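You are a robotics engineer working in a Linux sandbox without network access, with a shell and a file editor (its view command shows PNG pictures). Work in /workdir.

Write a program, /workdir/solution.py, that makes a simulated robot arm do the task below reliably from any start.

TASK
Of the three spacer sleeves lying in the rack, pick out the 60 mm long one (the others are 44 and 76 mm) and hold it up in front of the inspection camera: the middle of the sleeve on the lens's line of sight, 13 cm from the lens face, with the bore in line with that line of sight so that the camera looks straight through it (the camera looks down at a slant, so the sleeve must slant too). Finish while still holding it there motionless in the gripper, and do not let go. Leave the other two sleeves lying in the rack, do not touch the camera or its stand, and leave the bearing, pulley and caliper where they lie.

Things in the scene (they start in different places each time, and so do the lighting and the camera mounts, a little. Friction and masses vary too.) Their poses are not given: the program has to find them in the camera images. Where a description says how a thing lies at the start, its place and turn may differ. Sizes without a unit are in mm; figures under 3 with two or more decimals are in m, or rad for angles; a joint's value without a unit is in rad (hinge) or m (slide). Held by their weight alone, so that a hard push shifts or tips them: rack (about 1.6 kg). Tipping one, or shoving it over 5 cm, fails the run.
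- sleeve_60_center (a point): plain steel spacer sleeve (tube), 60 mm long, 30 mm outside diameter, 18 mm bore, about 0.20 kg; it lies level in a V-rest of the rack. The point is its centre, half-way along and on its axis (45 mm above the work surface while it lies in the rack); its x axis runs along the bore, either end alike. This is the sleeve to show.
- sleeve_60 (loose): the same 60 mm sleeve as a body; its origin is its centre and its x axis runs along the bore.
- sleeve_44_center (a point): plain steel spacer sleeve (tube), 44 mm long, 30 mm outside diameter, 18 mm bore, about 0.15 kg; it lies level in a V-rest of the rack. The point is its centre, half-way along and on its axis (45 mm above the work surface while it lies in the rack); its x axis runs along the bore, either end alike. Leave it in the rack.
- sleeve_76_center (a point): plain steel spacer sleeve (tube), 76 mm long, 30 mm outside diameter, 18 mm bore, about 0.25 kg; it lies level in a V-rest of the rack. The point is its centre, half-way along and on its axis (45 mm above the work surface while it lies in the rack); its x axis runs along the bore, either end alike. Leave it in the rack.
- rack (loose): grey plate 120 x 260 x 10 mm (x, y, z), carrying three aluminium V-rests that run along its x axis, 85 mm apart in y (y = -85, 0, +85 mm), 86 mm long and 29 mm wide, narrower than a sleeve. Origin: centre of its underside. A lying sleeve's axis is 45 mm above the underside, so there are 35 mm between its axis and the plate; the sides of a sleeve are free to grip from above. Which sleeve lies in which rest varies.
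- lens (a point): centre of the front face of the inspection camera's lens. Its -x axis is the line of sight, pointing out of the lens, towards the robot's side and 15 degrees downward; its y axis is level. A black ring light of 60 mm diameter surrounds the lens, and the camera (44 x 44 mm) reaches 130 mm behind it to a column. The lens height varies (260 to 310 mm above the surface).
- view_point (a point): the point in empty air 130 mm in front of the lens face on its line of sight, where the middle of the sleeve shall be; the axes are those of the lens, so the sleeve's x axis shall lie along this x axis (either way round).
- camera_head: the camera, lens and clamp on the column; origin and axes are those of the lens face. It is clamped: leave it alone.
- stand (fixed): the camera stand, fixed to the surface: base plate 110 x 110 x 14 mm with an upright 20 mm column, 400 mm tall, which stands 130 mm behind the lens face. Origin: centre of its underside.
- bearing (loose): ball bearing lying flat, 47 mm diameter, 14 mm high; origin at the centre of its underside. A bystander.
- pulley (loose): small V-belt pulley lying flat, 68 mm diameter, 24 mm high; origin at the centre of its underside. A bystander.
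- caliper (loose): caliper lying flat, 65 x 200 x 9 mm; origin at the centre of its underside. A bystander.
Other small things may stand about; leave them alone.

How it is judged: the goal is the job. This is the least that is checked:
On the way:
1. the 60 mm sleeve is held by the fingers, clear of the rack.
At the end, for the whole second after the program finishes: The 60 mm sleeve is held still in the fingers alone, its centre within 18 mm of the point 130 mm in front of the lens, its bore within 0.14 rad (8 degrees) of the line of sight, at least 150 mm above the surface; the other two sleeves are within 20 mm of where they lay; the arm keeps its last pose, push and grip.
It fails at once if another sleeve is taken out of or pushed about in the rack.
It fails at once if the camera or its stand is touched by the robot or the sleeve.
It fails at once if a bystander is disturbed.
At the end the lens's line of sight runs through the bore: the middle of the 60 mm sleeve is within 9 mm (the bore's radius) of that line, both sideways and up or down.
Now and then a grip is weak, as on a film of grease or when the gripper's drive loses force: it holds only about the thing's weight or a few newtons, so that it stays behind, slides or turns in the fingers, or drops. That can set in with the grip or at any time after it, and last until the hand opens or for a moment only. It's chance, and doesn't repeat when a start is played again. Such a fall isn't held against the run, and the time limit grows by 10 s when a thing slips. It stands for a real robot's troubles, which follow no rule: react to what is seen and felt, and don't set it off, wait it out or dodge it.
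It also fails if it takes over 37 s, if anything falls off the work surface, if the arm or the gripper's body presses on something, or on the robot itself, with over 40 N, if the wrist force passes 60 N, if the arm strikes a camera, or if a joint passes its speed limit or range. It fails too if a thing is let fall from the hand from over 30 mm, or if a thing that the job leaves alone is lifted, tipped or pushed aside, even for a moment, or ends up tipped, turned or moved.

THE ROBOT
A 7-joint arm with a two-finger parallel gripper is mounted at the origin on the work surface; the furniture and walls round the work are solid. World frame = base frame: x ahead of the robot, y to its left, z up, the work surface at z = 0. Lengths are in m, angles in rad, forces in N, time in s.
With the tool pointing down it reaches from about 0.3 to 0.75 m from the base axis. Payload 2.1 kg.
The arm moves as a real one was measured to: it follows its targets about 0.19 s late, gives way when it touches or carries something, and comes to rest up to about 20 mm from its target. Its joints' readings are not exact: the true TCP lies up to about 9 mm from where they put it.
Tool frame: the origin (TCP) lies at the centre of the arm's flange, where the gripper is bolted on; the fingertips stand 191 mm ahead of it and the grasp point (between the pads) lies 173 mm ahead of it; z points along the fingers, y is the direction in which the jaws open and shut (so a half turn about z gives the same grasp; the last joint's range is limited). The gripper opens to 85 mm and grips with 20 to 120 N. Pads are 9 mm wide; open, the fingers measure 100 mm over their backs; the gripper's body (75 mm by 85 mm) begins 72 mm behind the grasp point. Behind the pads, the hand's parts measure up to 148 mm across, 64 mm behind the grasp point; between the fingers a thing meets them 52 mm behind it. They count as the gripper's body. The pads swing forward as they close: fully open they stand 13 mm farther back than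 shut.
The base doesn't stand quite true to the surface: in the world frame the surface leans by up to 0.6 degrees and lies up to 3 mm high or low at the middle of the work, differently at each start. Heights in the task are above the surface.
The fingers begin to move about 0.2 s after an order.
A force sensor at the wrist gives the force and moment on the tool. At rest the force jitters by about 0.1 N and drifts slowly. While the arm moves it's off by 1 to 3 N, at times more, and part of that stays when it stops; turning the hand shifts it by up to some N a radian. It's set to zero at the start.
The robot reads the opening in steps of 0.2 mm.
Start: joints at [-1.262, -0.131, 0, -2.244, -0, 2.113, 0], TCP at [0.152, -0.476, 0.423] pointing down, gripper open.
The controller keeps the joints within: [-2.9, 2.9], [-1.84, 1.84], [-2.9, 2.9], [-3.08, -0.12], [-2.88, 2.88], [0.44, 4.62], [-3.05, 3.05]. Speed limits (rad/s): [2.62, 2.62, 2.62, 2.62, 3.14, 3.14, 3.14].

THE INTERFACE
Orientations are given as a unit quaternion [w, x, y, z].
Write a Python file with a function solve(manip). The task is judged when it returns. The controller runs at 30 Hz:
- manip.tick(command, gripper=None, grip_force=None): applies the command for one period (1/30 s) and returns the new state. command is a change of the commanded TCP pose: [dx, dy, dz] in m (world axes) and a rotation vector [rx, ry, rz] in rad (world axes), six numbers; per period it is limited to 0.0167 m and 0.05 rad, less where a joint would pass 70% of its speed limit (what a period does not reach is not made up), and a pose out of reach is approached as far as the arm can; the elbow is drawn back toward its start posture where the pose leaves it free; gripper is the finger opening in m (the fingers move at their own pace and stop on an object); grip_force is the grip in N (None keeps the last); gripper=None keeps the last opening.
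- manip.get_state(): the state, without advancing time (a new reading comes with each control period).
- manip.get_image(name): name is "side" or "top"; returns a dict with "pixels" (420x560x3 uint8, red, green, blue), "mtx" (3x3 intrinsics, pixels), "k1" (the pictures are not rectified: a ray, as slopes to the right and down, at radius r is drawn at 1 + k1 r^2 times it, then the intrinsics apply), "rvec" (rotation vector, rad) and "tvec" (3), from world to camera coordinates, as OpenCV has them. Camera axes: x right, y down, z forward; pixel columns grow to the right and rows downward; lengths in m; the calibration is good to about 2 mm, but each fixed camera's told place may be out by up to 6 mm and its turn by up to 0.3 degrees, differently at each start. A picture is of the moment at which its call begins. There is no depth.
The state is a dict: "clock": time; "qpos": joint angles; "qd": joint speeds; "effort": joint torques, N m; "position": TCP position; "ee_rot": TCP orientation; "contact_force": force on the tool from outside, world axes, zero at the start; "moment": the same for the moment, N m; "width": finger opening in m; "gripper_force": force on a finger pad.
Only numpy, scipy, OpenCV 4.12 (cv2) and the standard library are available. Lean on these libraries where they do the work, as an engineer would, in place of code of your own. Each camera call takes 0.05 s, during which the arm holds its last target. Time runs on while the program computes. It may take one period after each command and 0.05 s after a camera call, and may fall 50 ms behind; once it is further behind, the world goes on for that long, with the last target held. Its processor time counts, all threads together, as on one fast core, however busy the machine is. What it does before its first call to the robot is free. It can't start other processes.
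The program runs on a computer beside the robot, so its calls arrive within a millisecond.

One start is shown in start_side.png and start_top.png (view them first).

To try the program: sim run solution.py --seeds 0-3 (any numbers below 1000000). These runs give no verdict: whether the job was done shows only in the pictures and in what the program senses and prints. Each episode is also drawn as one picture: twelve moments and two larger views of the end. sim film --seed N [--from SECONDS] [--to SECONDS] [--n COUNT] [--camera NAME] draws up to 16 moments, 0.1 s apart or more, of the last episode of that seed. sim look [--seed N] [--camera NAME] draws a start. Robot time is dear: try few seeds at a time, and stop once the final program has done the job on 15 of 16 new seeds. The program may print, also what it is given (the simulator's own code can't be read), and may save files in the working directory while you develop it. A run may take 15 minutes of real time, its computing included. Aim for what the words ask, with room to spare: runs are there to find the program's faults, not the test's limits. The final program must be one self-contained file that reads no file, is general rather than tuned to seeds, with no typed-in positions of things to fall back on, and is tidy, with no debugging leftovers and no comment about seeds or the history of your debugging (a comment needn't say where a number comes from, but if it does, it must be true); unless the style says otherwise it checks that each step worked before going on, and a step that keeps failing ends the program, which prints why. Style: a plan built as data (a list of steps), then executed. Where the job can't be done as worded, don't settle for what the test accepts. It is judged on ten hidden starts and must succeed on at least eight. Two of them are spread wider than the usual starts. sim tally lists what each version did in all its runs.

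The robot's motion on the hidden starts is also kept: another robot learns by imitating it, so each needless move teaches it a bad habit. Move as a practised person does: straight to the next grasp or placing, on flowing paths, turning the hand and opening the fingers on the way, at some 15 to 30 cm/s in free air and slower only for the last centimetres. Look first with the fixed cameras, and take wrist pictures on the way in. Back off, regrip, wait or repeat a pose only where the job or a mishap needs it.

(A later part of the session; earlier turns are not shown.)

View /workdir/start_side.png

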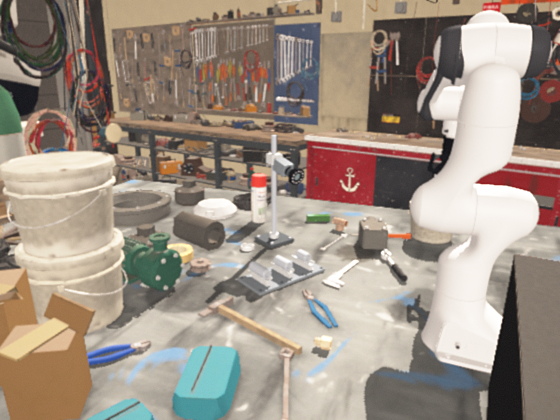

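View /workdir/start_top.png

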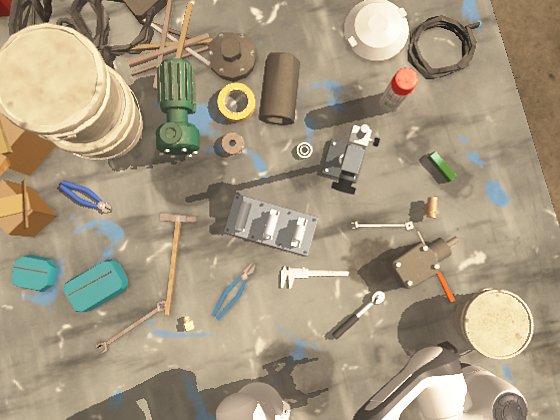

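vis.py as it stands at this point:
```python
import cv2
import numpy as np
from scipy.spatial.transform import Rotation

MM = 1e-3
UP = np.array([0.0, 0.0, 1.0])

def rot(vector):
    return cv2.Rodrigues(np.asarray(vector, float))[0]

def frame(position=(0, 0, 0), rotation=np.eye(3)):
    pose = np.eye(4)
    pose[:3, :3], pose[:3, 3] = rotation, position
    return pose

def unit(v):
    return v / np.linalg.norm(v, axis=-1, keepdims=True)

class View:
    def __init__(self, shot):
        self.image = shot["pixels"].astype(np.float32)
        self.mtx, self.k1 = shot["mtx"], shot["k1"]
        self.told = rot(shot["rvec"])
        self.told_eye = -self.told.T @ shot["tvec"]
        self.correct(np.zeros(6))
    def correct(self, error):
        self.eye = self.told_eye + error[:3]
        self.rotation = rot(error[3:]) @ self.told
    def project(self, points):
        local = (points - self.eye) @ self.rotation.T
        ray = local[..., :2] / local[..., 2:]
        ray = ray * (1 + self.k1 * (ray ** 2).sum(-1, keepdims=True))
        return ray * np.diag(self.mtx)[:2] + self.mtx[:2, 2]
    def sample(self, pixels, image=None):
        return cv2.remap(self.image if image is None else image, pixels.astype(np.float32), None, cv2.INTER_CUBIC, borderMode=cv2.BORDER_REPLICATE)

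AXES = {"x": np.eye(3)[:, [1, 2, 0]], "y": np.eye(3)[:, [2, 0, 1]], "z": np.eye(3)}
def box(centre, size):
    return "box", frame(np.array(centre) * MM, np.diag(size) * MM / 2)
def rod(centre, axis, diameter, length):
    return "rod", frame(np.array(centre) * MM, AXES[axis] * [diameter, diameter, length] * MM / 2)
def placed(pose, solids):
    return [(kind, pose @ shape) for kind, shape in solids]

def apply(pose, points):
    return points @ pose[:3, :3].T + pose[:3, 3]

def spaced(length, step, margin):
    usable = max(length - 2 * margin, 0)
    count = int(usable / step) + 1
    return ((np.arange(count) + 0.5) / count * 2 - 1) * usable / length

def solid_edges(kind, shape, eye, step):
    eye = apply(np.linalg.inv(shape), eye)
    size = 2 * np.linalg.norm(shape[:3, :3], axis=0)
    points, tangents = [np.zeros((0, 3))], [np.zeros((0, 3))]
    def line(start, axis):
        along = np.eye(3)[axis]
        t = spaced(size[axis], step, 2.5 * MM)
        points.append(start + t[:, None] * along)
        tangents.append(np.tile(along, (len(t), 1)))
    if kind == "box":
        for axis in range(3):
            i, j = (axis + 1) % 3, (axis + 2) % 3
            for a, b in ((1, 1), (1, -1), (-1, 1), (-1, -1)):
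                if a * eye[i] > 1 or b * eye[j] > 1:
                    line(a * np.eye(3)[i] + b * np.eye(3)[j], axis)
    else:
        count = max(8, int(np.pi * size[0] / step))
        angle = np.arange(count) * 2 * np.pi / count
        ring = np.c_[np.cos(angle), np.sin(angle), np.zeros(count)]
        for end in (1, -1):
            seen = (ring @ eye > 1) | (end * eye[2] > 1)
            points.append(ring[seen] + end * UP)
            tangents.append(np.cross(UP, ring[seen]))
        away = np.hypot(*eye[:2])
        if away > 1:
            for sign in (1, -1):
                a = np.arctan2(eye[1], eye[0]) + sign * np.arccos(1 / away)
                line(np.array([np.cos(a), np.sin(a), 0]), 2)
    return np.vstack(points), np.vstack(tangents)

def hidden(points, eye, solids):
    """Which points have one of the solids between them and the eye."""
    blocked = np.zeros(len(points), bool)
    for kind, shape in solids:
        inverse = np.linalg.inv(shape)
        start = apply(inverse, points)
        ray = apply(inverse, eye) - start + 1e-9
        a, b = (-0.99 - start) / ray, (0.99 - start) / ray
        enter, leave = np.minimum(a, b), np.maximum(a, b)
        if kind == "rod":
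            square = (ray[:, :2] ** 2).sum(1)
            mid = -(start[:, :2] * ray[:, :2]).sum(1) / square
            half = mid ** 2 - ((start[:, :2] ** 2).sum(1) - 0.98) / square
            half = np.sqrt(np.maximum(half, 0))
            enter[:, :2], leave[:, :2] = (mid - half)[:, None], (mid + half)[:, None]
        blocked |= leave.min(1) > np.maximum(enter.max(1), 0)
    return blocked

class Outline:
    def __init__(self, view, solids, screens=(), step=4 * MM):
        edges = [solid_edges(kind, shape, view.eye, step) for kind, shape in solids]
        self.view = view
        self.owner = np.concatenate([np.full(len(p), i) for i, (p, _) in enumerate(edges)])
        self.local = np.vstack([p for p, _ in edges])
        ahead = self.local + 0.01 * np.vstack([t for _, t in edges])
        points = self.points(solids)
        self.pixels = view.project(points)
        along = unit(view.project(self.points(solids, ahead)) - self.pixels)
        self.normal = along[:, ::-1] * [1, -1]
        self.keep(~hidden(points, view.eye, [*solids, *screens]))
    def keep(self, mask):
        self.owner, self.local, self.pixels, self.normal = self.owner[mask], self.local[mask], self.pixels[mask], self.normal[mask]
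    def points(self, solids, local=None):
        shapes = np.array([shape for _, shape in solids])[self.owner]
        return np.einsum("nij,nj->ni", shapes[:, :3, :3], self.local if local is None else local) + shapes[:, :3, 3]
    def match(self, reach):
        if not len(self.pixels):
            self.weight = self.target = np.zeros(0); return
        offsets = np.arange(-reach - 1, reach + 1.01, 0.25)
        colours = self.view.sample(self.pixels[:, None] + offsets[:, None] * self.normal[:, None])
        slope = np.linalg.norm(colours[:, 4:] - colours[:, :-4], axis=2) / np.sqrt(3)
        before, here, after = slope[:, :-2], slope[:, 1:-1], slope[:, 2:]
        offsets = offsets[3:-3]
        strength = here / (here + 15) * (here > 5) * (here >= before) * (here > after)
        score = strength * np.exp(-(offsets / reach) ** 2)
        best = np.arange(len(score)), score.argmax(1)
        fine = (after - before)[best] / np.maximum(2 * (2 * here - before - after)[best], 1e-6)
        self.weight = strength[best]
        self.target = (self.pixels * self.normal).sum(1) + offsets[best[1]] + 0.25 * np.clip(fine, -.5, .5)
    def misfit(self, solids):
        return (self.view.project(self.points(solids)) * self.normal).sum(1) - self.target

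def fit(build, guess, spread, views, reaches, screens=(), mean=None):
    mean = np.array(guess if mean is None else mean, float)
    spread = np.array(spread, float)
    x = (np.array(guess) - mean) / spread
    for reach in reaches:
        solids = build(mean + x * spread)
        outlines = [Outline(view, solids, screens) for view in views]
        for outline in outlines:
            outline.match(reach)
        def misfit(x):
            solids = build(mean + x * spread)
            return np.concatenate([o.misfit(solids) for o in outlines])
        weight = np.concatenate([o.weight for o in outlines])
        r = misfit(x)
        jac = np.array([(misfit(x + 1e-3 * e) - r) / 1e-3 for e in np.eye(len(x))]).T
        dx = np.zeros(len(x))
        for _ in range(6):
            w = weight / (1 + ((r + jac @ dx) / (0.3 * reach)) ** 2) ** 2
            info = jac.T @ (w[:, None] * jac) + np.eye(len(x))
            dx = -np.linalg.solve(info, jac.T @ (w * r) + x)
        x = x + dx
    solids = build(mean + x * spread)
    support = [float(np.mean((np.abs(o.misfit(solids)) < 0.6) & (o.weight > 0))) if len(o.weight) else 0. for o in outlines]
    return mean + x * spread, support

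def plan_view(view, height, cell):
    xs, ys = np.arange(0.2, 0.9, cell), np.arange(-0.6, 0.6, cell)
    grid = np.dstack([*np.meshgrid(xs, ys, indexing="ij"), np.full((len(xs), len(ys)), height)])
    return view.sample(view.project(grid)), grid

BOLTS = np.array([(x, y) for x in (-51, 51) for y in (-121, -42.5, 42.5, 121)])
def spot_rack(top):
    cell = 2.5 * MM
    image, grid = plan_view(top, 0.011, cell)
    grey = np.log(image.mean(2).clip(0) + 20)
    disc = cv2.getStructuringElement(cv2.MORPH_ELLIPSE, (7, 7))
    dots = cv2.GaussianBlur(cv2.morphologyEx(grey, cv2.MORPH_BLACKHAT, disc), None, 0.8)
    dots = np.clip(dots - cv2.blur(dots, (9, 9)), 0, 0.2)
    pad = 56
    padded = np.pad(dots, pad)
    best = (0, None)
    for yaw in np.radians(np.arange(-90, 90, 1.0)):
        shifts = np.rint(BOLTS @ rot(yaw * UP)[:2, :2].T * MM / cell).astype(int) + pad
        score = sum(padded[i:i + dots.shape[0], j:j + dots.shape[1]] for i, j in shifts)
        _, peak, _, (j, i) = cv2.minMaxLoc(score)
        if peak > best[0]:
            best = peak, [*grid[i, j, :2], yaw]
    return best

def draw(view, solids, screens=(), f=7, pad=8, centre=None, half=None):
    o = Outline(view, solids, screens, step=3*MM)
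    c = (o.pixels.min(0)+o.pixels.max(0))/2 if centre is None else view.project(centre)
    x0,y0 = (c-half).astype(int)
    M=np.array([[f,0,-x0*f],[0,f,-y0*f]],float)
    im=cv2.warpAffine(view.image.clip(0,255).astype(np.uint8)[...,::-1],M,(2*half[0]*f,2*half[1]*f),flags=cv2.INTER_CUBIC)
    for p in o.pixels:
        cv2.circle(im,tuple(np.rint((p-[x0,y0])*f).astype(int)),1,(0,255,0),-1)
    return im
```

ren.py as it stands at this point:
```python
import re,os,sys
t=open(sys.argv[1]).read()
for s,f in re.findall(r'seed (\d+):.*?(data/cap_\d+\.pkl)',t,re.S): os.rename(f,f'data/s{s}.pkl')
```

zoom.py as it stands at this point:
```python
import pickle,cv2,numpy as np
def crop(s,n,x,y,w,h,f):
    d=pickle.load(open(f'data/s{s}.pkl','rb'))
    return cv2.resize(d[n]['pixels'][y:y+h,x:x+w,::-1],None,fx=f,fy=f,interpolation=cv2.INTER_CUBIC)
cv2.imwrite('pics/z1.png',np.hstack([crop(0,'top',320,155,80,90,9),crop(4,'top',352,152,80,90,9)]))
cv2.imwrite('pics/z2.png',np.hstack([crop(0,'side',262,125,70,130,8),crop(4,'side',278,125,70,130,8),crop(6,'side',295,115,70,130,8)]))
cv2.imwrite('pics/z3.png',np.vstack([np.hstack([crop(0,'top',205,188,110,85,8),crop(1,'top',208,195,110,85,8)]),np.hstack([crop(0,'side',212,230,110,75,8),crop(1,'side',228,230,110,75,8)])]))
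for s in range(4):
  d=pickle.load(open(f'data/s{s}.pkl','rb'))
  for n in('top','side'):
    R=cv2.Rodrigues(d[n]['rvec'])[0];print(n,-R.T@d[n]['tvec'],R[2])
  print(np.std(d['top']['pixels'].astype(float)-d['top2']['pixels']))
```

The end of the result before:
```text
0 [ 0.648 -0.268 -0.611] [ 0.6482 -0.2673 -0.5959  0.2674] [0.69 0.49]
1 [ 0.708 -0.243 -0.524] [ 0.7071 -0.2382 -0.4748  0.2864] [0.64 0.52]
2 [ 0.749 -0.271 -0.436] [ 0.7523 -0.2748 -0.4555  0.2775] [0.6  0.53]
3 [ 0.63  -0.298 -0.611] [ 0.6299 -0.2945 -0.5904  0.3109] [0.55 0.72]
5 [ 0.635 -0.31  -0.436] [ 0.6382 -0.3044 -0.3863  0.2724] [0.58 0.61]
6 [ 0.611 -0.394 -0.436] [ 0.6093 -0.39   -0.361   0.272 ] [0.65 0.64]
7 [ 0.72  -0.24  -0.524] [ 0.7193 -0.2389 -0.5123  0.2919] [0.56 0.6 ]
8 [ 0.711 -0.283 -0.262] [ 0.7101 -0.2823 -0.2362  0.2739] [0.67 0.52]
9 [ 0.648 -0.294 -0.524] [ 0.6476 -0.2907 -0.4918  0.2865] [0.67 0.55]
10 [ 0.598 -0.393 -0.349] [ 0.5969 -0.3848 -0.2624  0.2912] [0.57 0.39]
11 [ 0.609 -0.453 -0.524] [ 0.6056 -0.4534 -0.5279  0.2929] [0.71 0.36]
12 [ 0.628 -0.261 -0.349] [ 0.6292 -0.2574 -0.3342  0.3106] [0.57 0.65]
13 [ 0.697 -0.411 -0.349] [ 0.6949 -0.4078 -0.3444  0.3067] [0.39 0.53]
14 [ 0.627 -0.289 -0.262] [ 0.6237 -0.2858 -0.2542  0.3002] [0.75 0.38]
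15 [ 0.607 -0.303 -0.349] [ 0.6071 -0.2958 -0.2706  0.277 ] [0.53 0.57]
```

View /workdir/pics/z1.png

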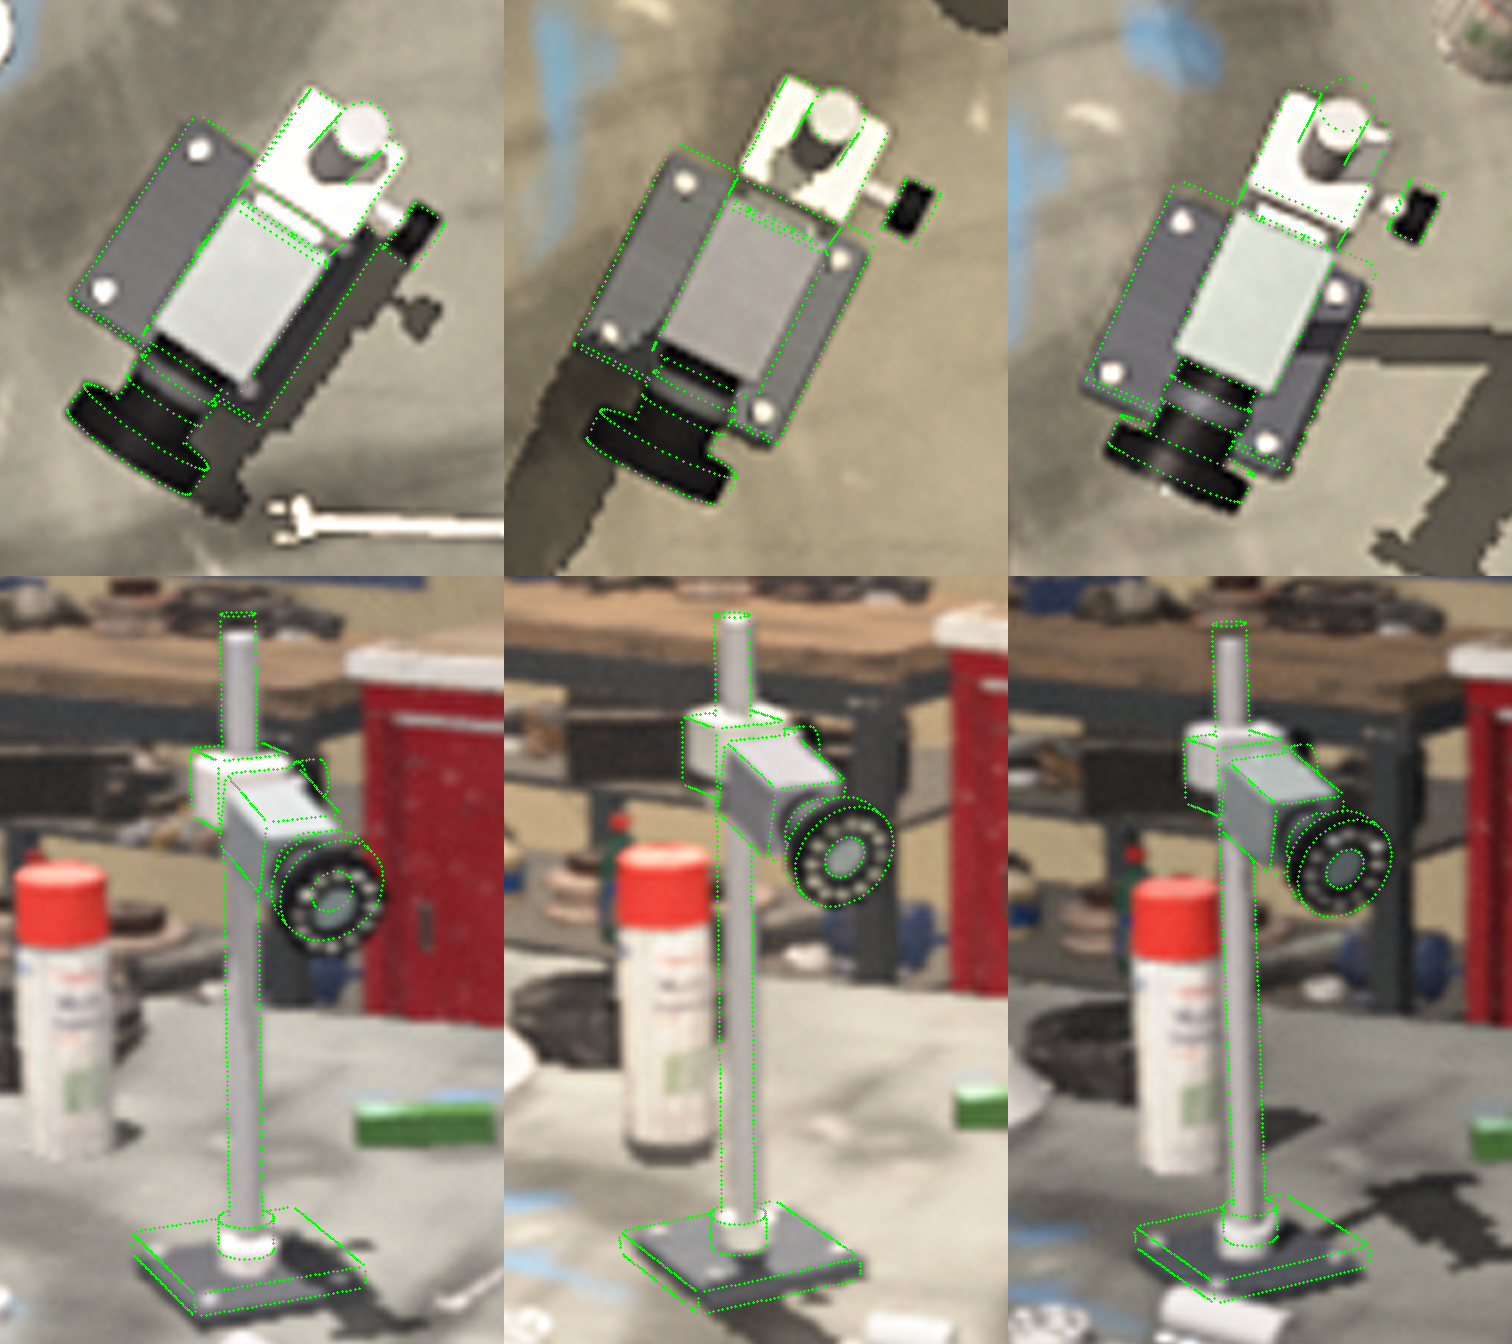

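```bash
cd /workdir; python - <<'E'
s=open('vis.py').read()
a=s.index('    def misfit(self, solids):'); b=s.index('def plan_view')
s=s[:a]+'''    def slide(self, mask, reach):
        """Match some points as one rigid pattern, shifted by up to reach = (columns, rows); return how well."""
        shifts = np.stack(np.meshgrid(*[np.arange(-r, r + 0.1, 1.0) for r in reach]), -1).reshape(-1, 2)
        pixels, normal = self.pixels[mask], self.normal[mask]
        if not len(pixels):
            return 0.0
        xx, xy, yy = np.moveaxis(self.view.sample(pixels[:, None] + shifts, self.view.tensor), 2, 0)
        nx, ny = normal[:, :1], normal[:, 1:]
        across = np.maximum(xx * nx * nx + 2 * xy * nx * ny + yy * ny * ny, 0)
        slope = np.sqrt(across)
        score = (slope / (slope + 15) * across / (xx + yy + 1)).mean(0)
        self.target[mask] = ((pixels + shifts[score.argmax()]) * normal).sum(1)
        self.weight[mask] = 0.5
        return score.max()
    def misfit(self, solids):
        return (self.view.project(self.points(solids)) * self.normal).sum(1) - self.target

class Fit:
    def __init__(self, build, guess, spread, views, screens=()):
        self.build, self.views, self.screens = build, views, screens
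        self.prior, self.spread = np.array(guess, float), np.array(spread, float)
        self.value = self.prior.copy()
    def outlines(self):
        solids = self.build(self.value)
        return [Outline(view, solids, self.screens) for view in self.views]
    def misfit(self, outlines, value):
        solids = self.build(value)
        return np.concatenate([o.misfit(solids) for o in outlines])
    def adjust(self, outlines, scale):
        weight = np.concatenate([o.weight for o in outlines])
        r = self.misfit(outlines, self.value)
        jac = np.array([self.misfit(outlines, self.value + 1e-3 * e) - r for e in np.diag(self.spread)]).T / 1e-3
        dx = np.zeros(len(self.value))
        for _ in range(6):
            w = weight / (1 + ((r + jac @ dx) / scale) ** 2) ** 2
            info = jac.T @ (w[:, None] * jac) + np.eye(len(dx))
            dx = -np.linalg.solve(info, jac.T @ (w * r) + (self.value - self.prior) / self.spread)
        self.value = self.value + dx * self.spread
        self.sigma = np.sqrt(np.diag(np.linalg.inv(info))) * self.spread
    def refine(self, reaches):
        for reach in reaches:
            outlines = self.outlines()
            for outline in outlines:
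                outline.match(reach)
            self.adjust(outlines, 0.4 * reach)
        solids = self.build(self.value)
        self.agree = [(np.abs(o.misfit(solids)) < 0.6) & (o.weight > 0) for o in outlines]
        self.support = [a.sum()/max(len(a),1) for a in self.agree]
        self.last = outlines
        return self

'''+s[b:]
s=s.replace('''        self.correct(np.zeros(6))
''','''        self.correct(np.zeros(6))
        dx, dy = (cv2.Sobel(self.image, -1, *order, scale=1 / 8) for order in ((1, 0), (0, 1)))
        self.tensor = np.dstack([cv2.transform(p, np.full((1, 3), 1 / 3)) for p in (dx * dx, dx * dy, dy * dy)])
''')
s=s.replace('''        self.keep(~hidden(points, view.eye, [*solids, *screens]))
''','''        self.keep(~hidden(points, view.eye, [*solids, *screens]))
        self.target, self.weight = np.zeros((2, len(self.pixels)))
''')
s=s.replace('''image, pixels.astype(np.float32), None, cv2.INTER_CUBIC,''','''image, pixels.astype(np.float32), None, cv2.INTER_CUBIC if image is None else cv2.INTER_LINEAR,''')
open('vis.py','w').write(s)
E
cat > t3.py <<'E'
from vis import *
import pickle,time,sys
D=dict(back=130,ring_x=6,ring_d=60,ring_l=12,bar_d=32,foc_x=30,foc_d=36,foc_l=10,body_x=75,body_l=62,body_w=44,body_h=44,
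 cl_z=34,cl_x=44,cl_y=44,cl_h=40,col_top=400,col_d=20,collar_d=34,collar_h=20,knob_y=-44,knob_d=22,knob_l=14,glass_d=24,glass_x=0,base=110,base_h=14,
 bx=51,by=121,bm=42.5,bd=8,bz=11,sb=42,sd=11,sz=16,pl_x=120,pl_y=260,pl_h=10,pitch=15)
def stand(surface,p,D):
    x,y,yaw,h=p
    g=type('G',(),D)
    foot=surface@frame((x,y,0),rot(yaw*UP))
    lens=foot@frame((-g.back*MM,0,h),rot([0,-np.radians(g.pitch),0]))
    cz=h/MM+g.cl_z
    return placed(lens,[rod((g.ring_x,0,0),'x',g.ring_d,g.ring_l),rod((25,0,0),'x',g.bar_d,40),rod((g.foc_x,0,0),'x',g.foc_d,g.foc_l),
        box((g.body_x,0,0),(g.body_l,g.body_w,g.body_h)),rod((min(g.glass_x,g.ring_x-g.ring_l/2),0,0),'x',g.glass_d,.1)])+placed(foot,[
        box((0,0,cz),(g.cl_x,g.cl_y,g.cl_h)),rod((0,g.knob_y,cz),'y',g.knob_d,g.knob_l),rod((0,0,g.col_top/2+7),'z',g.col_d,g.col_top-14),rod((0,0,14+g.collar_h/2),'z',g.collar_d,g.collar_h),
        box((0,0,g.base_h/2),(g.base,g.base,g.base_h))]+[rod((a*g.sb,b*g.sb,g.sz),'z',g.sd,.1) for a in(1,-1) for b in (1,-1)])
def rack(surface,p,D):
    g=type('G',(),D)
    return placed(surface@frame((p[0],p[1],0),rot(p[2]*UP)),[box((0,0,g.pl_h/2),(g.pl_x,g.pl_y,g.pl_h))]+[rod((x,y,g.bz),'z',g.bd,.1) for x in(-g.bx,g.bx) for y in(-g.by,-g.bm,g.bm,g.by)])
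def rests(surface,p):
    return placed(surface@frame((p[0],p[1],0),rot(p[2]*UP)),[box((0,y,35),(86,30,50)) for y in(-85,0,85)])
def surf(p): return frame((0,0,p[0]-(p[1]*0-p[2]*0.5)),rot([p[1],p[2],0]))
def spot_heads(top):
    cell=5*MM
    image,grid=plan_view(top,0.305,cell)
    grey=np.sqrt(image.mean(2).clip(0,200))
    u,v=np.meshgrid(*[np.arange(-20,21)*5.0]*2,indexing='ij')
    yaws=np.radians(np.arange(-80,81,8)); S=[]
    for yaw in yaws:
        x=u*np.cos(yaw)+v*np.sin(yaw)+60; y=np.abs(-u*np.sin(yaw)+v*np.cos(yaw))
        t=np.zeros_like(x)
        t[(x>-22)&(x<45)&(y<42)]=0.6
        t[(x>-6)&(x<8)&(y<30)]=-1.2
        t[(x>0)&(x<40)&(y<17)]=-1.2
        t[(x>40)&(x<150)&(y<21)]=0.6
        t[t!=0]-=t[t!=0].mean()
        S.append(cv2.filter2D(grey,-1,(t/np.abs(t).sum()).astype(np.float32)))
    S=np.array(S);out=[]
    for _ in range(3):
        k,i,j=np.unravel_index(S.argmax(),S.shape); yaw=yaws[k]
        out.append([*(grid[i,j,:2]+0.07*np.array([np.cos(yaw),np.sin(yaw)])),yaw,0.285])
        S[:,max(i-10,0):i+11,max(j-10,0):j+11]=-9
    return out
CAM=[3*MM]*3+[np.radians(.15)]*3
def survey(d,D,free=False):
    top=View(d['top']); side=View(d['side'])
    r=spot_rack(top)[1]
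    cands=[]
    for c in spot_heads(top):
        f=Fit(lambda p:stand(np.eye(4),p,D)[:7],c,[.01,.01,.1,.02],[top]).refine((3,2,2))
        o=Outline(side,stand(np.eye(4),f.value,D))
        sc=o.slide(o.owner>=7,(7,6))+o.slide(o.owner<7,(7,14))
        cands.append((sc+f.support[0],f.value))
    c=max(cands,key=lambda c:c[0])[1]
    keys=list(D)
    def build(p):
        top.correct(p[10:16]); side.correct(p[16:22]); s=surf(p[:3])
        DD=dict(zip(keys,p[22:])) if free else D
        return stand(s,p[6:10],DD)+rack(s,p[3:6],DD)
    f=Fit(build,[0,0,0,*r,*c]+[0]*12+(list(D.values()) if free else []),[2*MM,.005,.005,.02,.02,.1,.02,.02,.1,.03]+CAM*2+([0.01 if k in('pl_x','pl_y','pl_h','base','base_h','pitch') else 1.5 for k in D] if free else []),[top,side],rests(np.eye(4),r))
    os_=f.outlines()
    for o,rows in zip(os_,(5,14)):
        o.slide(o.owner<7,(7,rows)); o.slide((o.owner>=7)&(o.owner<14),(7,6)); o.slide(o.owner>=14,(7,6))
    f.adjust(os_,5)
    f.refine((2.5,2,1.5,1.5)+((1.5,)*3 if free else ()))
    f.c=[round(c[0],2) for c in cands]
    return f,top,side
if __name__=='__main__':
  np.set_printoptions(suppress=True,linewidth=200)
  for it in range(4):
    ims=[];P=[]
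    for s in range(16):
        d=pickle.load(open(f'data/s{s}.pkl','rb')); t=time.time()
        f,top,side=survey(d,D,True); P.append(f.value[22:])
        if it==3:
          print(s,f.c,np.round(f.support,2),(f.value[:22]*1e3).round(1),round(time.time()-t,2))
          if s<3:
            so=f.build(f.value);ims.append(np.vstack([draw(top,so[:14],half=(42,48),f=6),draw(side,so[:14],half=(42,64),f=6)]))
    P=np.array(P);D=dict(zip(D,np.median(P,0)))
  print({k:(round(float(v),1),round(float(e),1)) for k,v,e in zip(D,D.values(),P.std(0))})
  cv2.imwrite('pics/z1.png',np.hstack(ims)); pickle.dump(D,open('data/D.pkl','wb'))
E
OMP_NUM_THREADS=1 python t3.py
```

View /workdir/pics/z1.png

```text
0 [np.float64(1.8), np.float64(0.79), np.float64(0.77)] [0.9  0.78] [  -2.2    3.9    2.2  542.2    2.9 -455.1  646.8 -267.4 -589.9  268.4   -0.9    0.4    1.7    0.9   -1.3    1.6    1.1   -0.4    3.3   -2.8   -0.4   -1.4] 1.26
1 [np.float64(1.8), np.float64(0.77), np.float64(0.7)] [0.82 0.83] [  -0.7    0.5    8.5  484.3  -22.2  254.1  707.7 -242.3 -489.   285.4    0.5   -2.     2.    -1.7   -1.7   -0.6   -0.5    2.1   -0.5    0.2    1.6   -0.7] 1.17
2 [np.float64(0.84), np.float64(1.77), np.float64(0.38)] [0.86 0.73] [  -2.     7.8   -2.7  641.7  -25.8    8.   748.4 -270.8 -457.3  288.6    0.     0.6    2.    -0.    -1.1    1.5   -0.1   -0.7    2.4   -2.1   -1.9    0.3] 1.72
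3 [np.float64(1.5), np.float64(0.78), np.float64(0.76)] [0.87 0.78] [  -2.3   -0.4   -6.8  469.4   59.2  346.6  628.6 -293.8 -598.8  312.2    0.8    0.6    4.9    0.1   -0.4   -1.2   -1.    -0.8    0.2    1.3   -0.     0.2] 1.9
4 [np.float64(0.73), np.float64(1.65), np.float64(0.71)] [0.86 0.74] [  -1.8   -0.4    8.4  526.2   46.7    8.9  649.8 -371.1 -317.5  308.4    0.1   -1.3    2.8   -2.3   -0.6    3.3   -0.2    1.2    1.2   -0.8   -2.6   -1.3] 1.8
5 [np.float64(1.63), np.float64(0.82), np.float64(0.67)] [0.85 0.76] [  -1.4    7.9    0.5  504.4   62.4  -92.7  638.5 -305.9 -379.4  277.8    0.2   -1.7    1.8   -1.1   -1.9    2.    -0.3    1.8    1.3   -1.6   -1.5    0.8] 1.74
6 [np.float64(1.76), np.float64(0.38), np.float64(0.61)] [0.88 0.79] [  -1.1    1.5    3.7  538.4  -56.1  130.1  611.2 -390.3 -351.9  270.3   -0.6    0.3    3.2   -2.     0.    -1.5    0.5   -0.3   -0.6    1.2    1.3    1.7] 1.8
7 [np.float64(1.8), np.float64(0.76), np.float64(0.73)] [0.88 0.8 ] [  -1.7    6.8   -4.9  492.9  -33.4    8.7  717.  -239.3 -531.5  294.4    0.9    0.4    3.7    1.    -1.6    1.    -1.    -0.4    0.1   -0.    -1.5   -1. ] 1.76
8 [np.float64(1.68), np.float64(0.79), np.float64(0.38)] [0.81 0.71] [  -1.1    0.2    3.7  446.1  131.9  625.2  711.4 -289.2 -238.8  270.8    0.2   -2.7    2.7   -0.7   -2.9    1.6   -0.2    3.    -0.3    1.     0.3   -1.3] 1.88
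9 [np.float64(1.76), np.float64(0.93), np.float64(0.45)] [0.88 0.81] [  -3.4    0.1    6.7  530.3  -38.4  234.9  642.1 -287.9 -489.6  302.    -1.3    0.4    3.5    0.9    0.5    2.9    1.5   -0.4    4.2   -4.5   -1.5   -2.3] 1.79
10 [np.float64(1.37), np.float64(0.83), np.float64(0.68)] [0.84 0.78] [  -2.2    4.9    6.   515.7  -26.2 -320.8  597.7 -388.7 -256.5  279.     0.1    0.     2.9   -1.7   -1.5    1.1   -0.2   -0.2    2.    -1.4   -1.2   -0.7] 1.61
11 [np.float64(1.71), np.float64(0.38), np.float64(0.95)] [0.85 0.67] [  -1.1   -1.5   -2.6  528.1   93.4   14.9  612.8 -453.5 -515.4  290.4    2.     0.8    1.2   -2.3    0.     3.8   -2.3   -0.8    1.2    1.2   -5.8   -1.3] 1.61
12 [np.float64(1.77), np.float64(0.9), np.float64(0.38)] [0.89 0.76] [  -1.9   -1.9   -4.5  460.1   55.5 -229.1  626.2 -257.7 -329.3  309.9    0.5   -0.     4.3    0.9   -0.5    2.2   -0.5    0.1   -0.     1.2   -2.    -1.8] 1.64
13 [np.float64(1.78), np.float64(0.78), np.float64(0.65)] [0.81 0.81] [  -1.7    1.4    5.   631.9    8.8   -0.5  693.4 -404.5 -286.8  312.1   -0.9   -1.3    2.5    0.9   -2.3    1.9    1.     1.4    1.3   -1.     0.4   -2.2] 1.87
14 [np.float64(1.75), np.float64(0.83), np.float64(0.77)] [0.85 0.68] [  -1.5   -1.3   -1.5  481.9  -62.3  410.   628.1 -287.6 -241.4  289.6    1.    -0.8    2.5   -1.9   -0.2   -0.6   -1.2    0.8    0.9    0.2   -0.3    1.1] 1.54
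15 [np.float64(1.43), np.float64(0.4), np.float64(0.82)] [0.82 0.82] [  -2.2    6.9    1.1  570.2    0.5  -31.7  607.2 -292.9 -235.1  285.7   -1.3   -0.5    2.1   -0.6   -2.     0.4    1.2    0.2    2.8   -1.8    0.5    1.1] 1.81
{'back': (126.3, 0.2), 'ring_x': (2.3, 0.2), 'ring_d': (59.6, 0.2), 'ring_l': (13.2, 0.2), 'bar_d': (33.8, 0.1), 'foc_x': (30.6, 0.1), 'foc_d': (35.7, 0.2), 'foc_l': (9.8, 0.1), 'body_x': (76.9, 0.2), 'body_l': (61.8, 0.3), 'body_w': (42.4, 0.5), 'body_h': (41.8, 0.2), 'cl_z': (35.9, 0.3), 'cl_x': (42.0, 0.2), 'cl_y': (44.4, 0.4), 'cl_h': (40.0, 0.2), 'col_top': (399.9, 0.3), 'col_d': (18.9, 0.4), 'collar_d': (33.5, 0.2), 'collar_h': (18.7, 0.3), 'knob_y': (-43.3, 0.2), 'knob_d': (21.2, 0.1), 'knob_l': (12.4, 0.3), 'glass_d': (22.7, 0.2), 'glass_x': (0.0, 0.0), 'base': (110.0, 0.0), 'base_h': (14.0, 0.0), 'bx': (50.0, 0.1), 'by': (120.2, 0.4), 'bm': (42.6, 0.2), 'bd': (8.5, 0.7), 'bz': (11.8, 0.4), 'sb': (42.0, 0.2), 'sd': (9.7, 0.4), 'sz': (16.5, 0.4), 'pl_x': (120.0, 0.0), 'pl_y': (260.0, 0.0), 'pl_h': (10.0, 0.0), 'pitch': (15.0, 0.0)}
```

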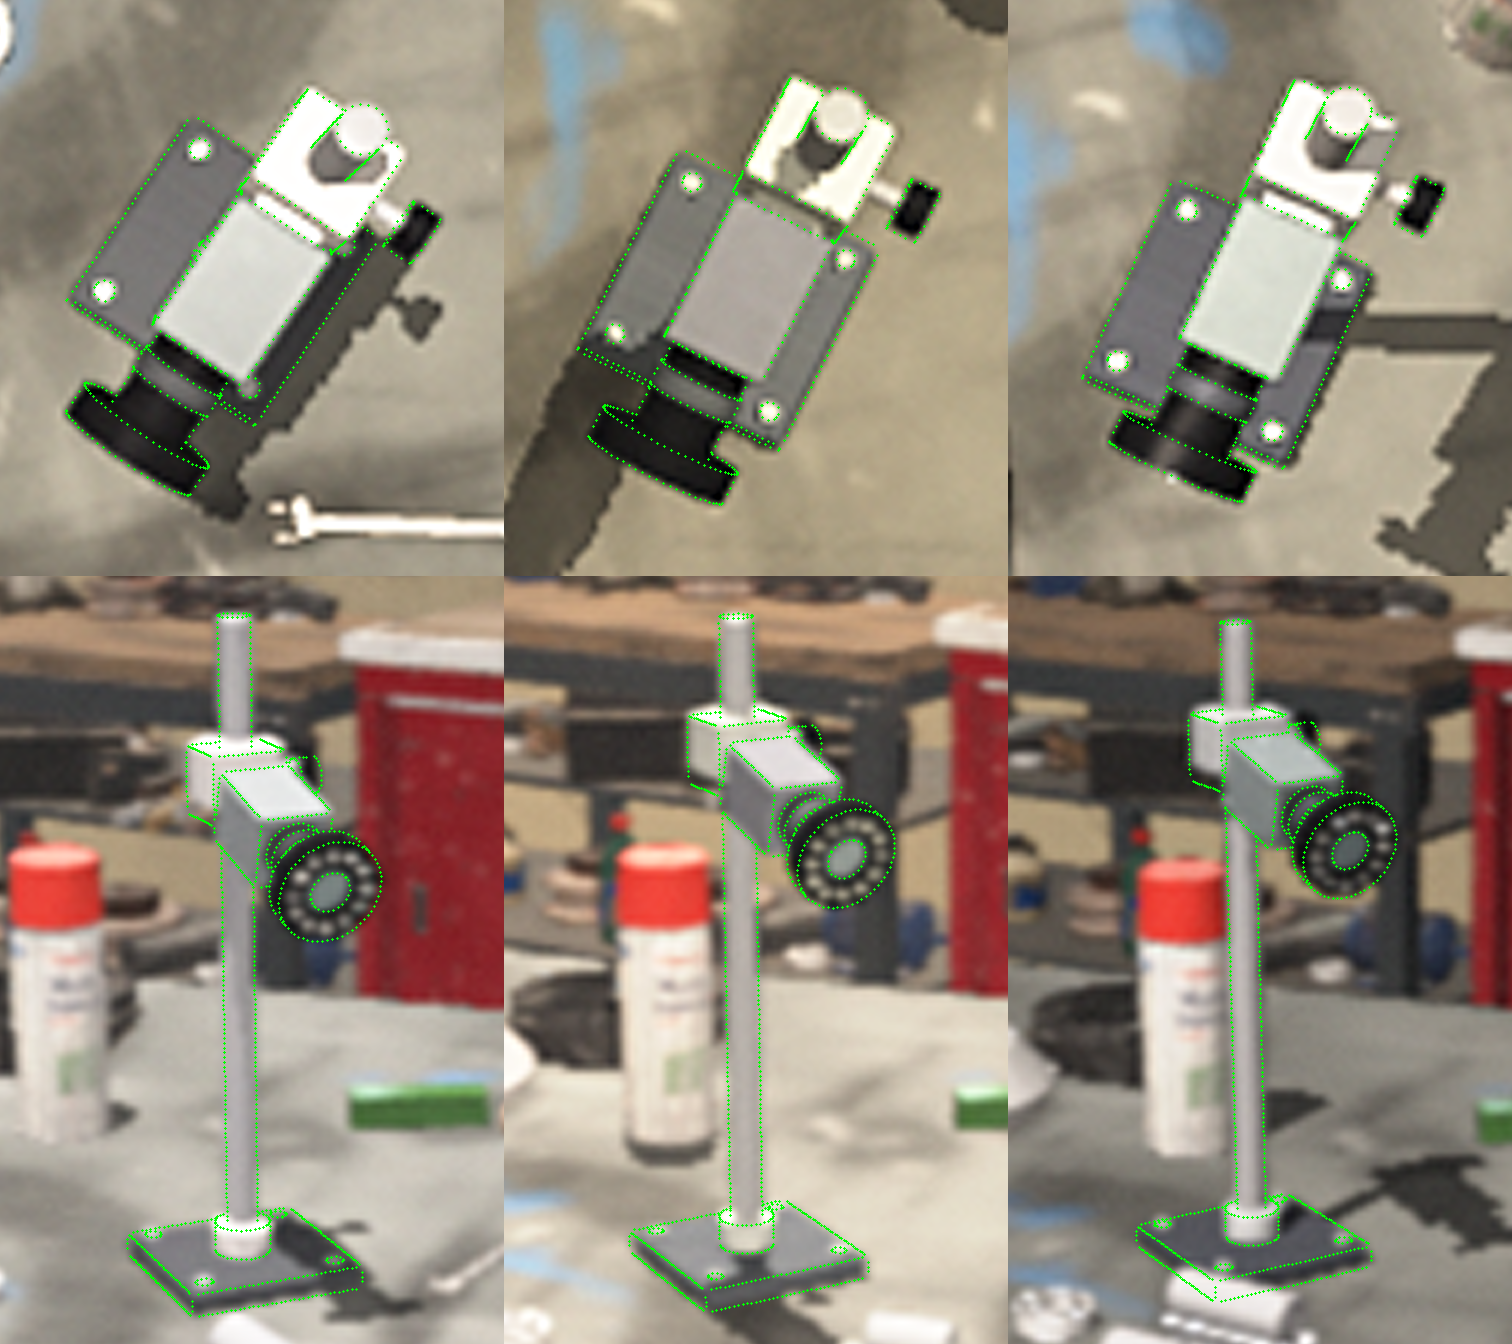

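```bash
cd /workdir; cat > t4.py <<'E'
from t3 import *
D=pickle.load(open('data/D.pkl','rb'))
D.update(back=130,ring_x=6.5,ring_l=13,foc_x=34.5,body_x=81,cl_z=37)
def sleeve(pose,L): return placed(pose,[rod((0,0,0),'x',30,L)])
ims=[]
for s in range(16):
    d=pickle.load(open(f'data/s{s}.pkl','rb'))
    f,top,side=survey(d,D); f.build(f.value); p=f.value
    R=surf(p[:3])@frame((p[3],p[4],0),rot(p[5]*UP))
    xs=np.arange(-55,55.1,.5); ys=np.arange(-110,110.1,.5)
    g=np.dstack([*np.meshgrid(xs,ys,indexing='ij'),np.full((len(xs),len(ys)),52)])*MM
    im=top.sample(top.project(apply(R,g))).clip(0,255).astype(np.uint8)[...,::-1].copy()
    for x in (-38,-30,-22,22,30,38):
        for y in (-85,0,85): cv2.line(im,(int((y+110+18)*2),(x+55)*2),(int((y+110+24)*2),(x+55)*2),(0,0,255))
    ims.append(im)
    out=[]
    for y in (-85,0,85):
        scr=placed(R,[rod((0,yy,45),'x',30,76) for yy in (-85,0,85) if yy!=y])+placed(R,[box((0,y,22),(86,29,26))])
        row=[]
        for L in (44,60,76):
            ff=Fit(lambda q:sleeve(R@frame((q[0],y*MM,.045)),L),[0],[.004],[top,side],scr).refine((2,1.5))
            row.append('%5.1f %.2f %.2f'%(ff.value[0]*1e3,*ff.support))
        out.append(' | '.join(row))
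    print(s,*out,sep='\n   ')
cv2.imwrite('pics/z1.png',np.vstack([np.hstack(ims[i:i+4]) for i in range(0,16,4)]))
E
OMP_NUM_THREADS=1 python t4.py
```

View /workdir/pics/z1.png

```text
0
    -0.5 0.77 0.39 |   2.3 0.91 0.62 |  -2.0 0.75 0.35
     1.3 0.75 0.37 |  -1.2 0.64 0.24 |   1.7 0.61 0.26
     0.3 0.17 0.35 |  -4.0 0.43 0.36 |   2.1 0.44 0.50
1
    -1.8 0.45 0.49 |  -0.9 0.49 0.32 |   1.4 0.55 0.18
     1.0 0.27 0.32 |   0.1 0.34 0.27 |  -0.3 0.56 0.56
     0.2 0.38 0.11 |  -1.1 0.61 0.49 |  -0.5 0.52 0.29
2
     0.3 0.35 0.41 |  -0.7 0.39 0.49 |   0.4 0.43 0.76
    -1.8 0.67 0.81 |   2.4 0.64 0.49 |   0.1 0.73 0.44
    -0.2 0.67 0.43 |  -0.9 0.93 0.95 |   1.4 0.81 0.56
3
    -1.3 0.58 0.05 |   0.5 0.62 0.05 |  -1.6 0.69 0.27
    -2.2 0.67 0.19 |   0.6 0.96 0.32 |   0.2 0.83 0.22
    -1.4 0.78 0.49 |  -0.2 0.79 0.22 |  -0.8 0.71 0.13
4
     0.9 0.83 0.51 |  -1.7 0.52 0.34 |   2.0 0.59 0.36
     0.6 0.33 0.19 |  -3.7 0.46 0.27 |   2.6 0.56 0.44
    -1.9 0.38 0.19 |  -0.9 0.70 0.49 |   2.5 0.59 0.20
5
     0.7 0.29 0.16 |  -3.3 0.50 0.39 |   3.3 0.52 0.24
    -3.9 0.65 0.43 |   2.7 0.64 0.29 |   0.3 0.62 0.20
     1.4 0.45 0.24 |   1.4 0.58 0.12 |  -1.6 0.74 0.22
6
     2.5 0.35 0.14 |  -2.8 0.49 0.27 |   0.5 0.58 0.18
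     1.5 0.75 0.38 |   0.0 0.55 0.37 |   0.6 0.59 0.18
     1.4 0.40 0.22 |  -3.0 0.66 0.39 |   0.7 0.73 0.24
7
    -0.5 0.08 0.14 |   1.7 0.23 0.10 |  -1.1 0.52 0.38
    -4.0 0.17 0.24 |   1.2 0.46 0.34 |  -3.3 0.47 0.27
    -2.8 0.90 0.30 |   3.8 0.68 0.27 |   0.2 0.64 0.24
8
     0.2 0.54 0.33 |  -3.5 0.75 0.41 |   0.7 0.91 0.45
    -2.4 0.71 0.37 |   1.6 0.64 0.12 |   0.8 0.67 0.24
     0.6 0.31 0.03 |  -2.5 0.68 0.38 |   1.7 0.62 0.21
9
     1.7 0.63 0.30 |  -0.1 0.61 0.15 |   2.1 0.65 0.11
     0.3 0.48 0.30 |  -2.1 0.71 0.37 |  -0.2 0.69 0.22
    -0.8 0.50 0.11 |   0.8 0.46 0.17 |  -3.9 0.75 0.40
10
     1.2 0.17 0.05 |   0.8 0.29 0.17 |  -0.9 0.44 0.29
    -0.3 0.71 0.45 |  -1.1 0.57 0.33 |   2.2 0.62 0.37
     1.4 0.52 0.21 |   0.2 0.80 0.40 |  -0.3 0.59 0.20
11
     3.5 0.15 0.59 |  -0.7 0.18 0.80 |   1.7 0.34 0.53
     0.6 0.04 0.49 |  -1.1 0.12 0.71 |   0.7 0.23 0.49
     2.4 0.37 0.49 |  -1.8 0.33 0.71 |   0.5 0.37 0.67
12
    -1.2 0.69 0.38 |   0.7 0.54 0.24 |  -0.6 0.67 0.22
     0.4 0.74 0.24 |   0.7 0.78 0.17 |   2.4 0.88 0.17
     1.4 0.61 0.18 |  -2.6 0.81 0.36 |  -1.0 0.67 0.20
13
    -2.2 0.35 0.30 |   1.7 0.38 0.46 |   1.3 0.39 0.13
    -2.8 0.46 0.22 |   1.4 0.62 0.34 |   1.8 0.55 0.27
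    -0.8 0.27 0.16 |   1.0 0.32 0.17 |  -1.0 0.33 0.20
14
     1.4 0.39 0.14 |  -1.2 0.39 0.15 |   0.7 0.57 0.44
    -1.1 0.69 0.65 |  -1.5 0.68 0.32 |  -0.0 0.67 0.36
     1.7 0.69 0.27 |   0.2 0.82 0.63 |  -1.2 0.77 0.36
15
    -0.3 0.38 0.11 |   0.7 0.52 0.39 |  -0.1 0.66 0.11
    -0.1 0.48 0.38 |   3.0 0.54 0.34 |  -0.5 0.53 0.22
     0.4 0.17 0.22 |  -0.6 0.23 0.15 |   0.1 0.41 0.33
```

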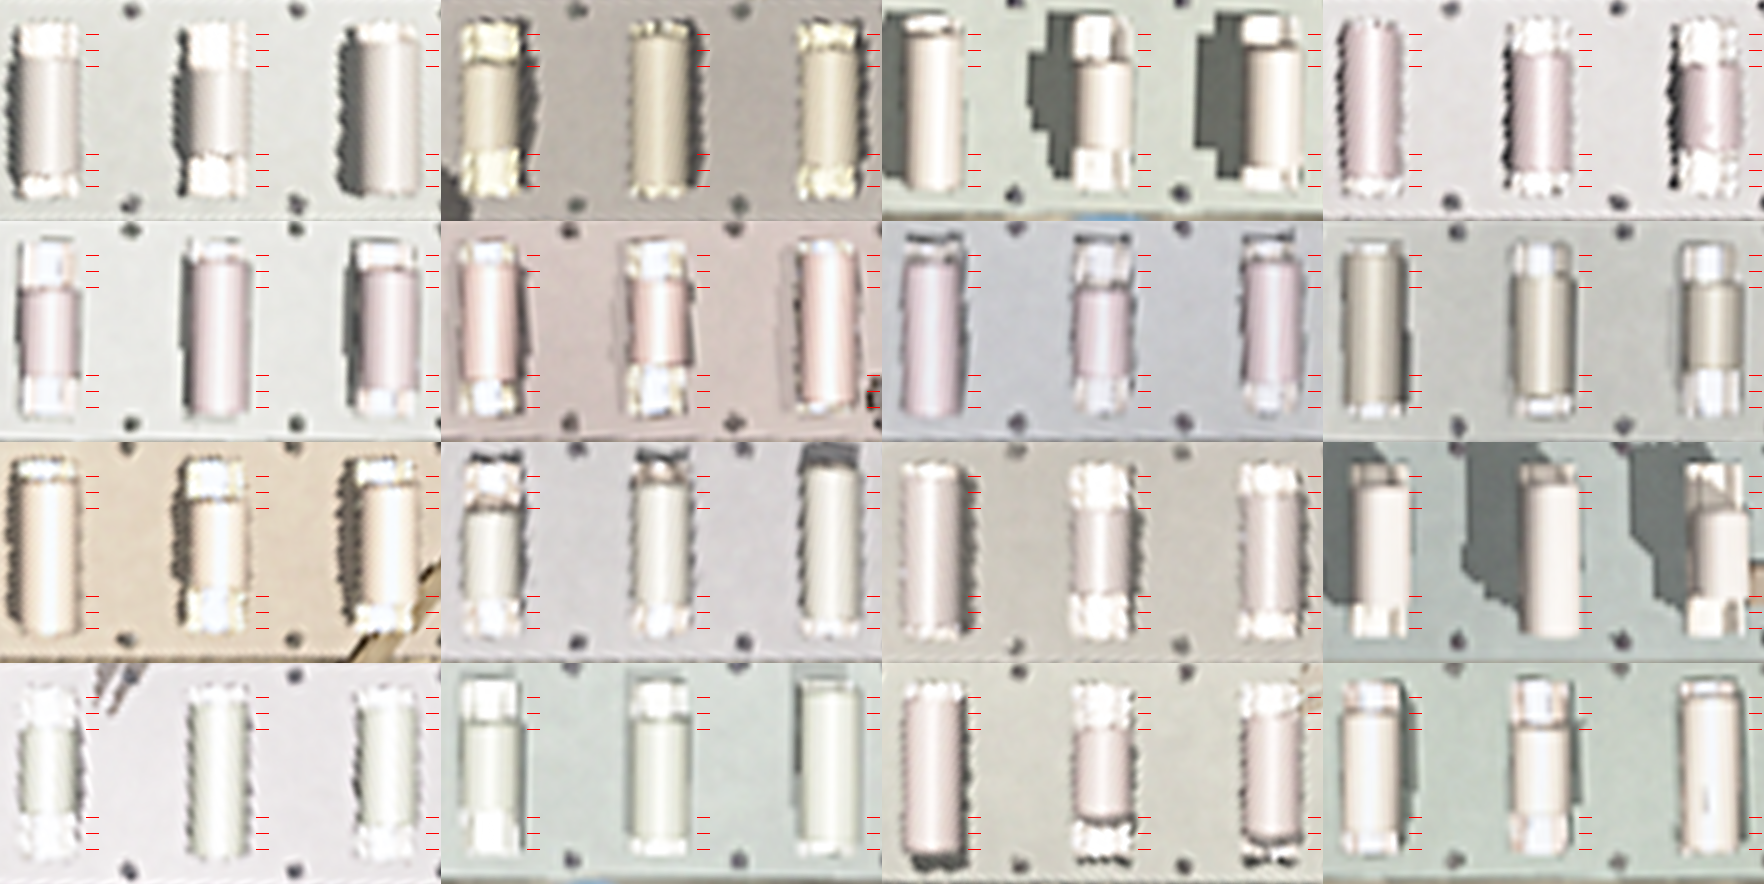

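```bash
cd /workdir; cat > t5.py <<'E'
from t3 import *
import itertools
D=pickle.load(open('data/D.pkl','rb'))
D.update(back=130,ring_x=6.5,ring_l=13,foc_x=34.5,body_x=81,cl_z=37)
def end_profile(view,pose,screens):
    xs=np.arange(-50,51)*MM
    eye=apply(np.linalg.inv(pose),view.eye)
    ang=np.arctan2(eye[2],eye[1])+np.radians(np.linspace(-50,50,9))
    pts=apply(pose,np.stack(np.broadcast_arrays(xs[:,None],.015*np.cos(ang),.015*np.sin(ang)),-1))
    seen=~hidden(pts.reshape(-1,3),view.eye,screens).reshape(pts.shape[:2])
    col=view.sample(view.project(pts))
    ch=np.linalg.norm(np.roll(col,-2,0)-np.roll(col,2,0),axis=2)/np.sqrt(3)
    return (ch/(ch+15)*seen).mean(1)
truth=[0,2,2,1,2,0,2,1,2,1,2,0,2,1,2,0]
for s in range(16):
    d=pickle.load(open(f'data/s{s}.pkl','rb'))
    f,top,side=survey(d,D); f.build(f.value); p=f.value
    R=surf(p[:3])@frame((p[3],p[4],0),rot(p[5]*UP))
    txt=''
    for views in([top],[side],[top,side]):
      S=np.zeros((3,3));C=S.copy()
      for i,y in enumerate((-85,0,85)):
        scr=placed(R,[rod((0,yy,45),'x',30,76) for yy in (-85,0,85) if yy!=y])
        pr=sum(end_profile(v,R@frame((0,y*MM,.045)),scr) for v in views)
        for j,L in enumerate((44,60,76)):
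            sc=[(pr[50+c-L//2]+pr[50+c+L//2]-pr[50+c-L//2+5:50+c-12].max(initial=0)-pr[50+c+12:50+c+L//2-4].max(initial=0),c) for c in range(-7,8)]
            S[i,j],C[i,j]=max(sc)
      r=sorted([(sum(S[i,q[i]] for i in range(3)),q.index(1)) for q in itertools.permutations(range(3))])[::-1]
      k=r[0][1]; m=r[0][0]-max(a for a,b in r if b!=k)
      txt+=f' | {k==truth[s]} m={m:.2f} off={C[k,1]}'
    print(s,txt)
E
OMP_NUM_THREADS=1 python t5.py
```

```text
0  | True m=0.55 off=2.0 | True m=0.89 off=4.0 | True m=1.38 off=4.0
1  | True m=0.54 off=0.0 | True m=0.43 off=-2.0 | True m=0.81 off=-1.0
2  | True m=0.51 off=0.0 | True m=0.59 off=1.0 | True m=1.01 off=0.0
3  | True m=0.67 off=0.0 | True m=0.71 off=2.0 | True m=1.27 off=2.0
4  | True m=0.84 off=0.0 | True m=0.80 off=-1.0 | True m=1.47 off=0.0
5  | True m=0.47 off=-6.0 | True m=0.52 off=-5.0 | True m=0.99 off=-6.0
6  | True m=0.76 off=-4.0 | True m=1.00 off=-3.0 | True m=1.57 off=-4.0
7  | True m=0.58 off=1.0 | True m=0.60 off=3.0 | True m=1.36 off=3.0
8  | True m=0.43 off=-4.0 | True m=0.86 off=-2.0 | True m=0.98 off=-3.0
9  | True m=0.94 off=-3.0 | True m=0.87 off=-4.0 | True m=1.78 off=-4.0
10  | True m=0.77 off=0.0 | True m=0.44 off=2.0 | True m=1.10 off=0.0
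11  | True m=0.82 off=-2.0 | True m=0.73 off=2.0 | True m=1.31 off=-2.0
12  | True m=0.66 off=-4.0 | True m=0.60 off=-4.0 | True m=1.25 off=-4.0
13  | True m=0.28 off=4.0 | True m=0.49 off=2.0 | True m=0.85 off=4.0
14  | True m=0.58 off=0.0 | True m=1.02 off=0.0 | True m=1.79 off=0.0
15  | True m=0.31 off=1.0 | True m=0.58 off=0.0 | True m=0.97 off=0.0
```

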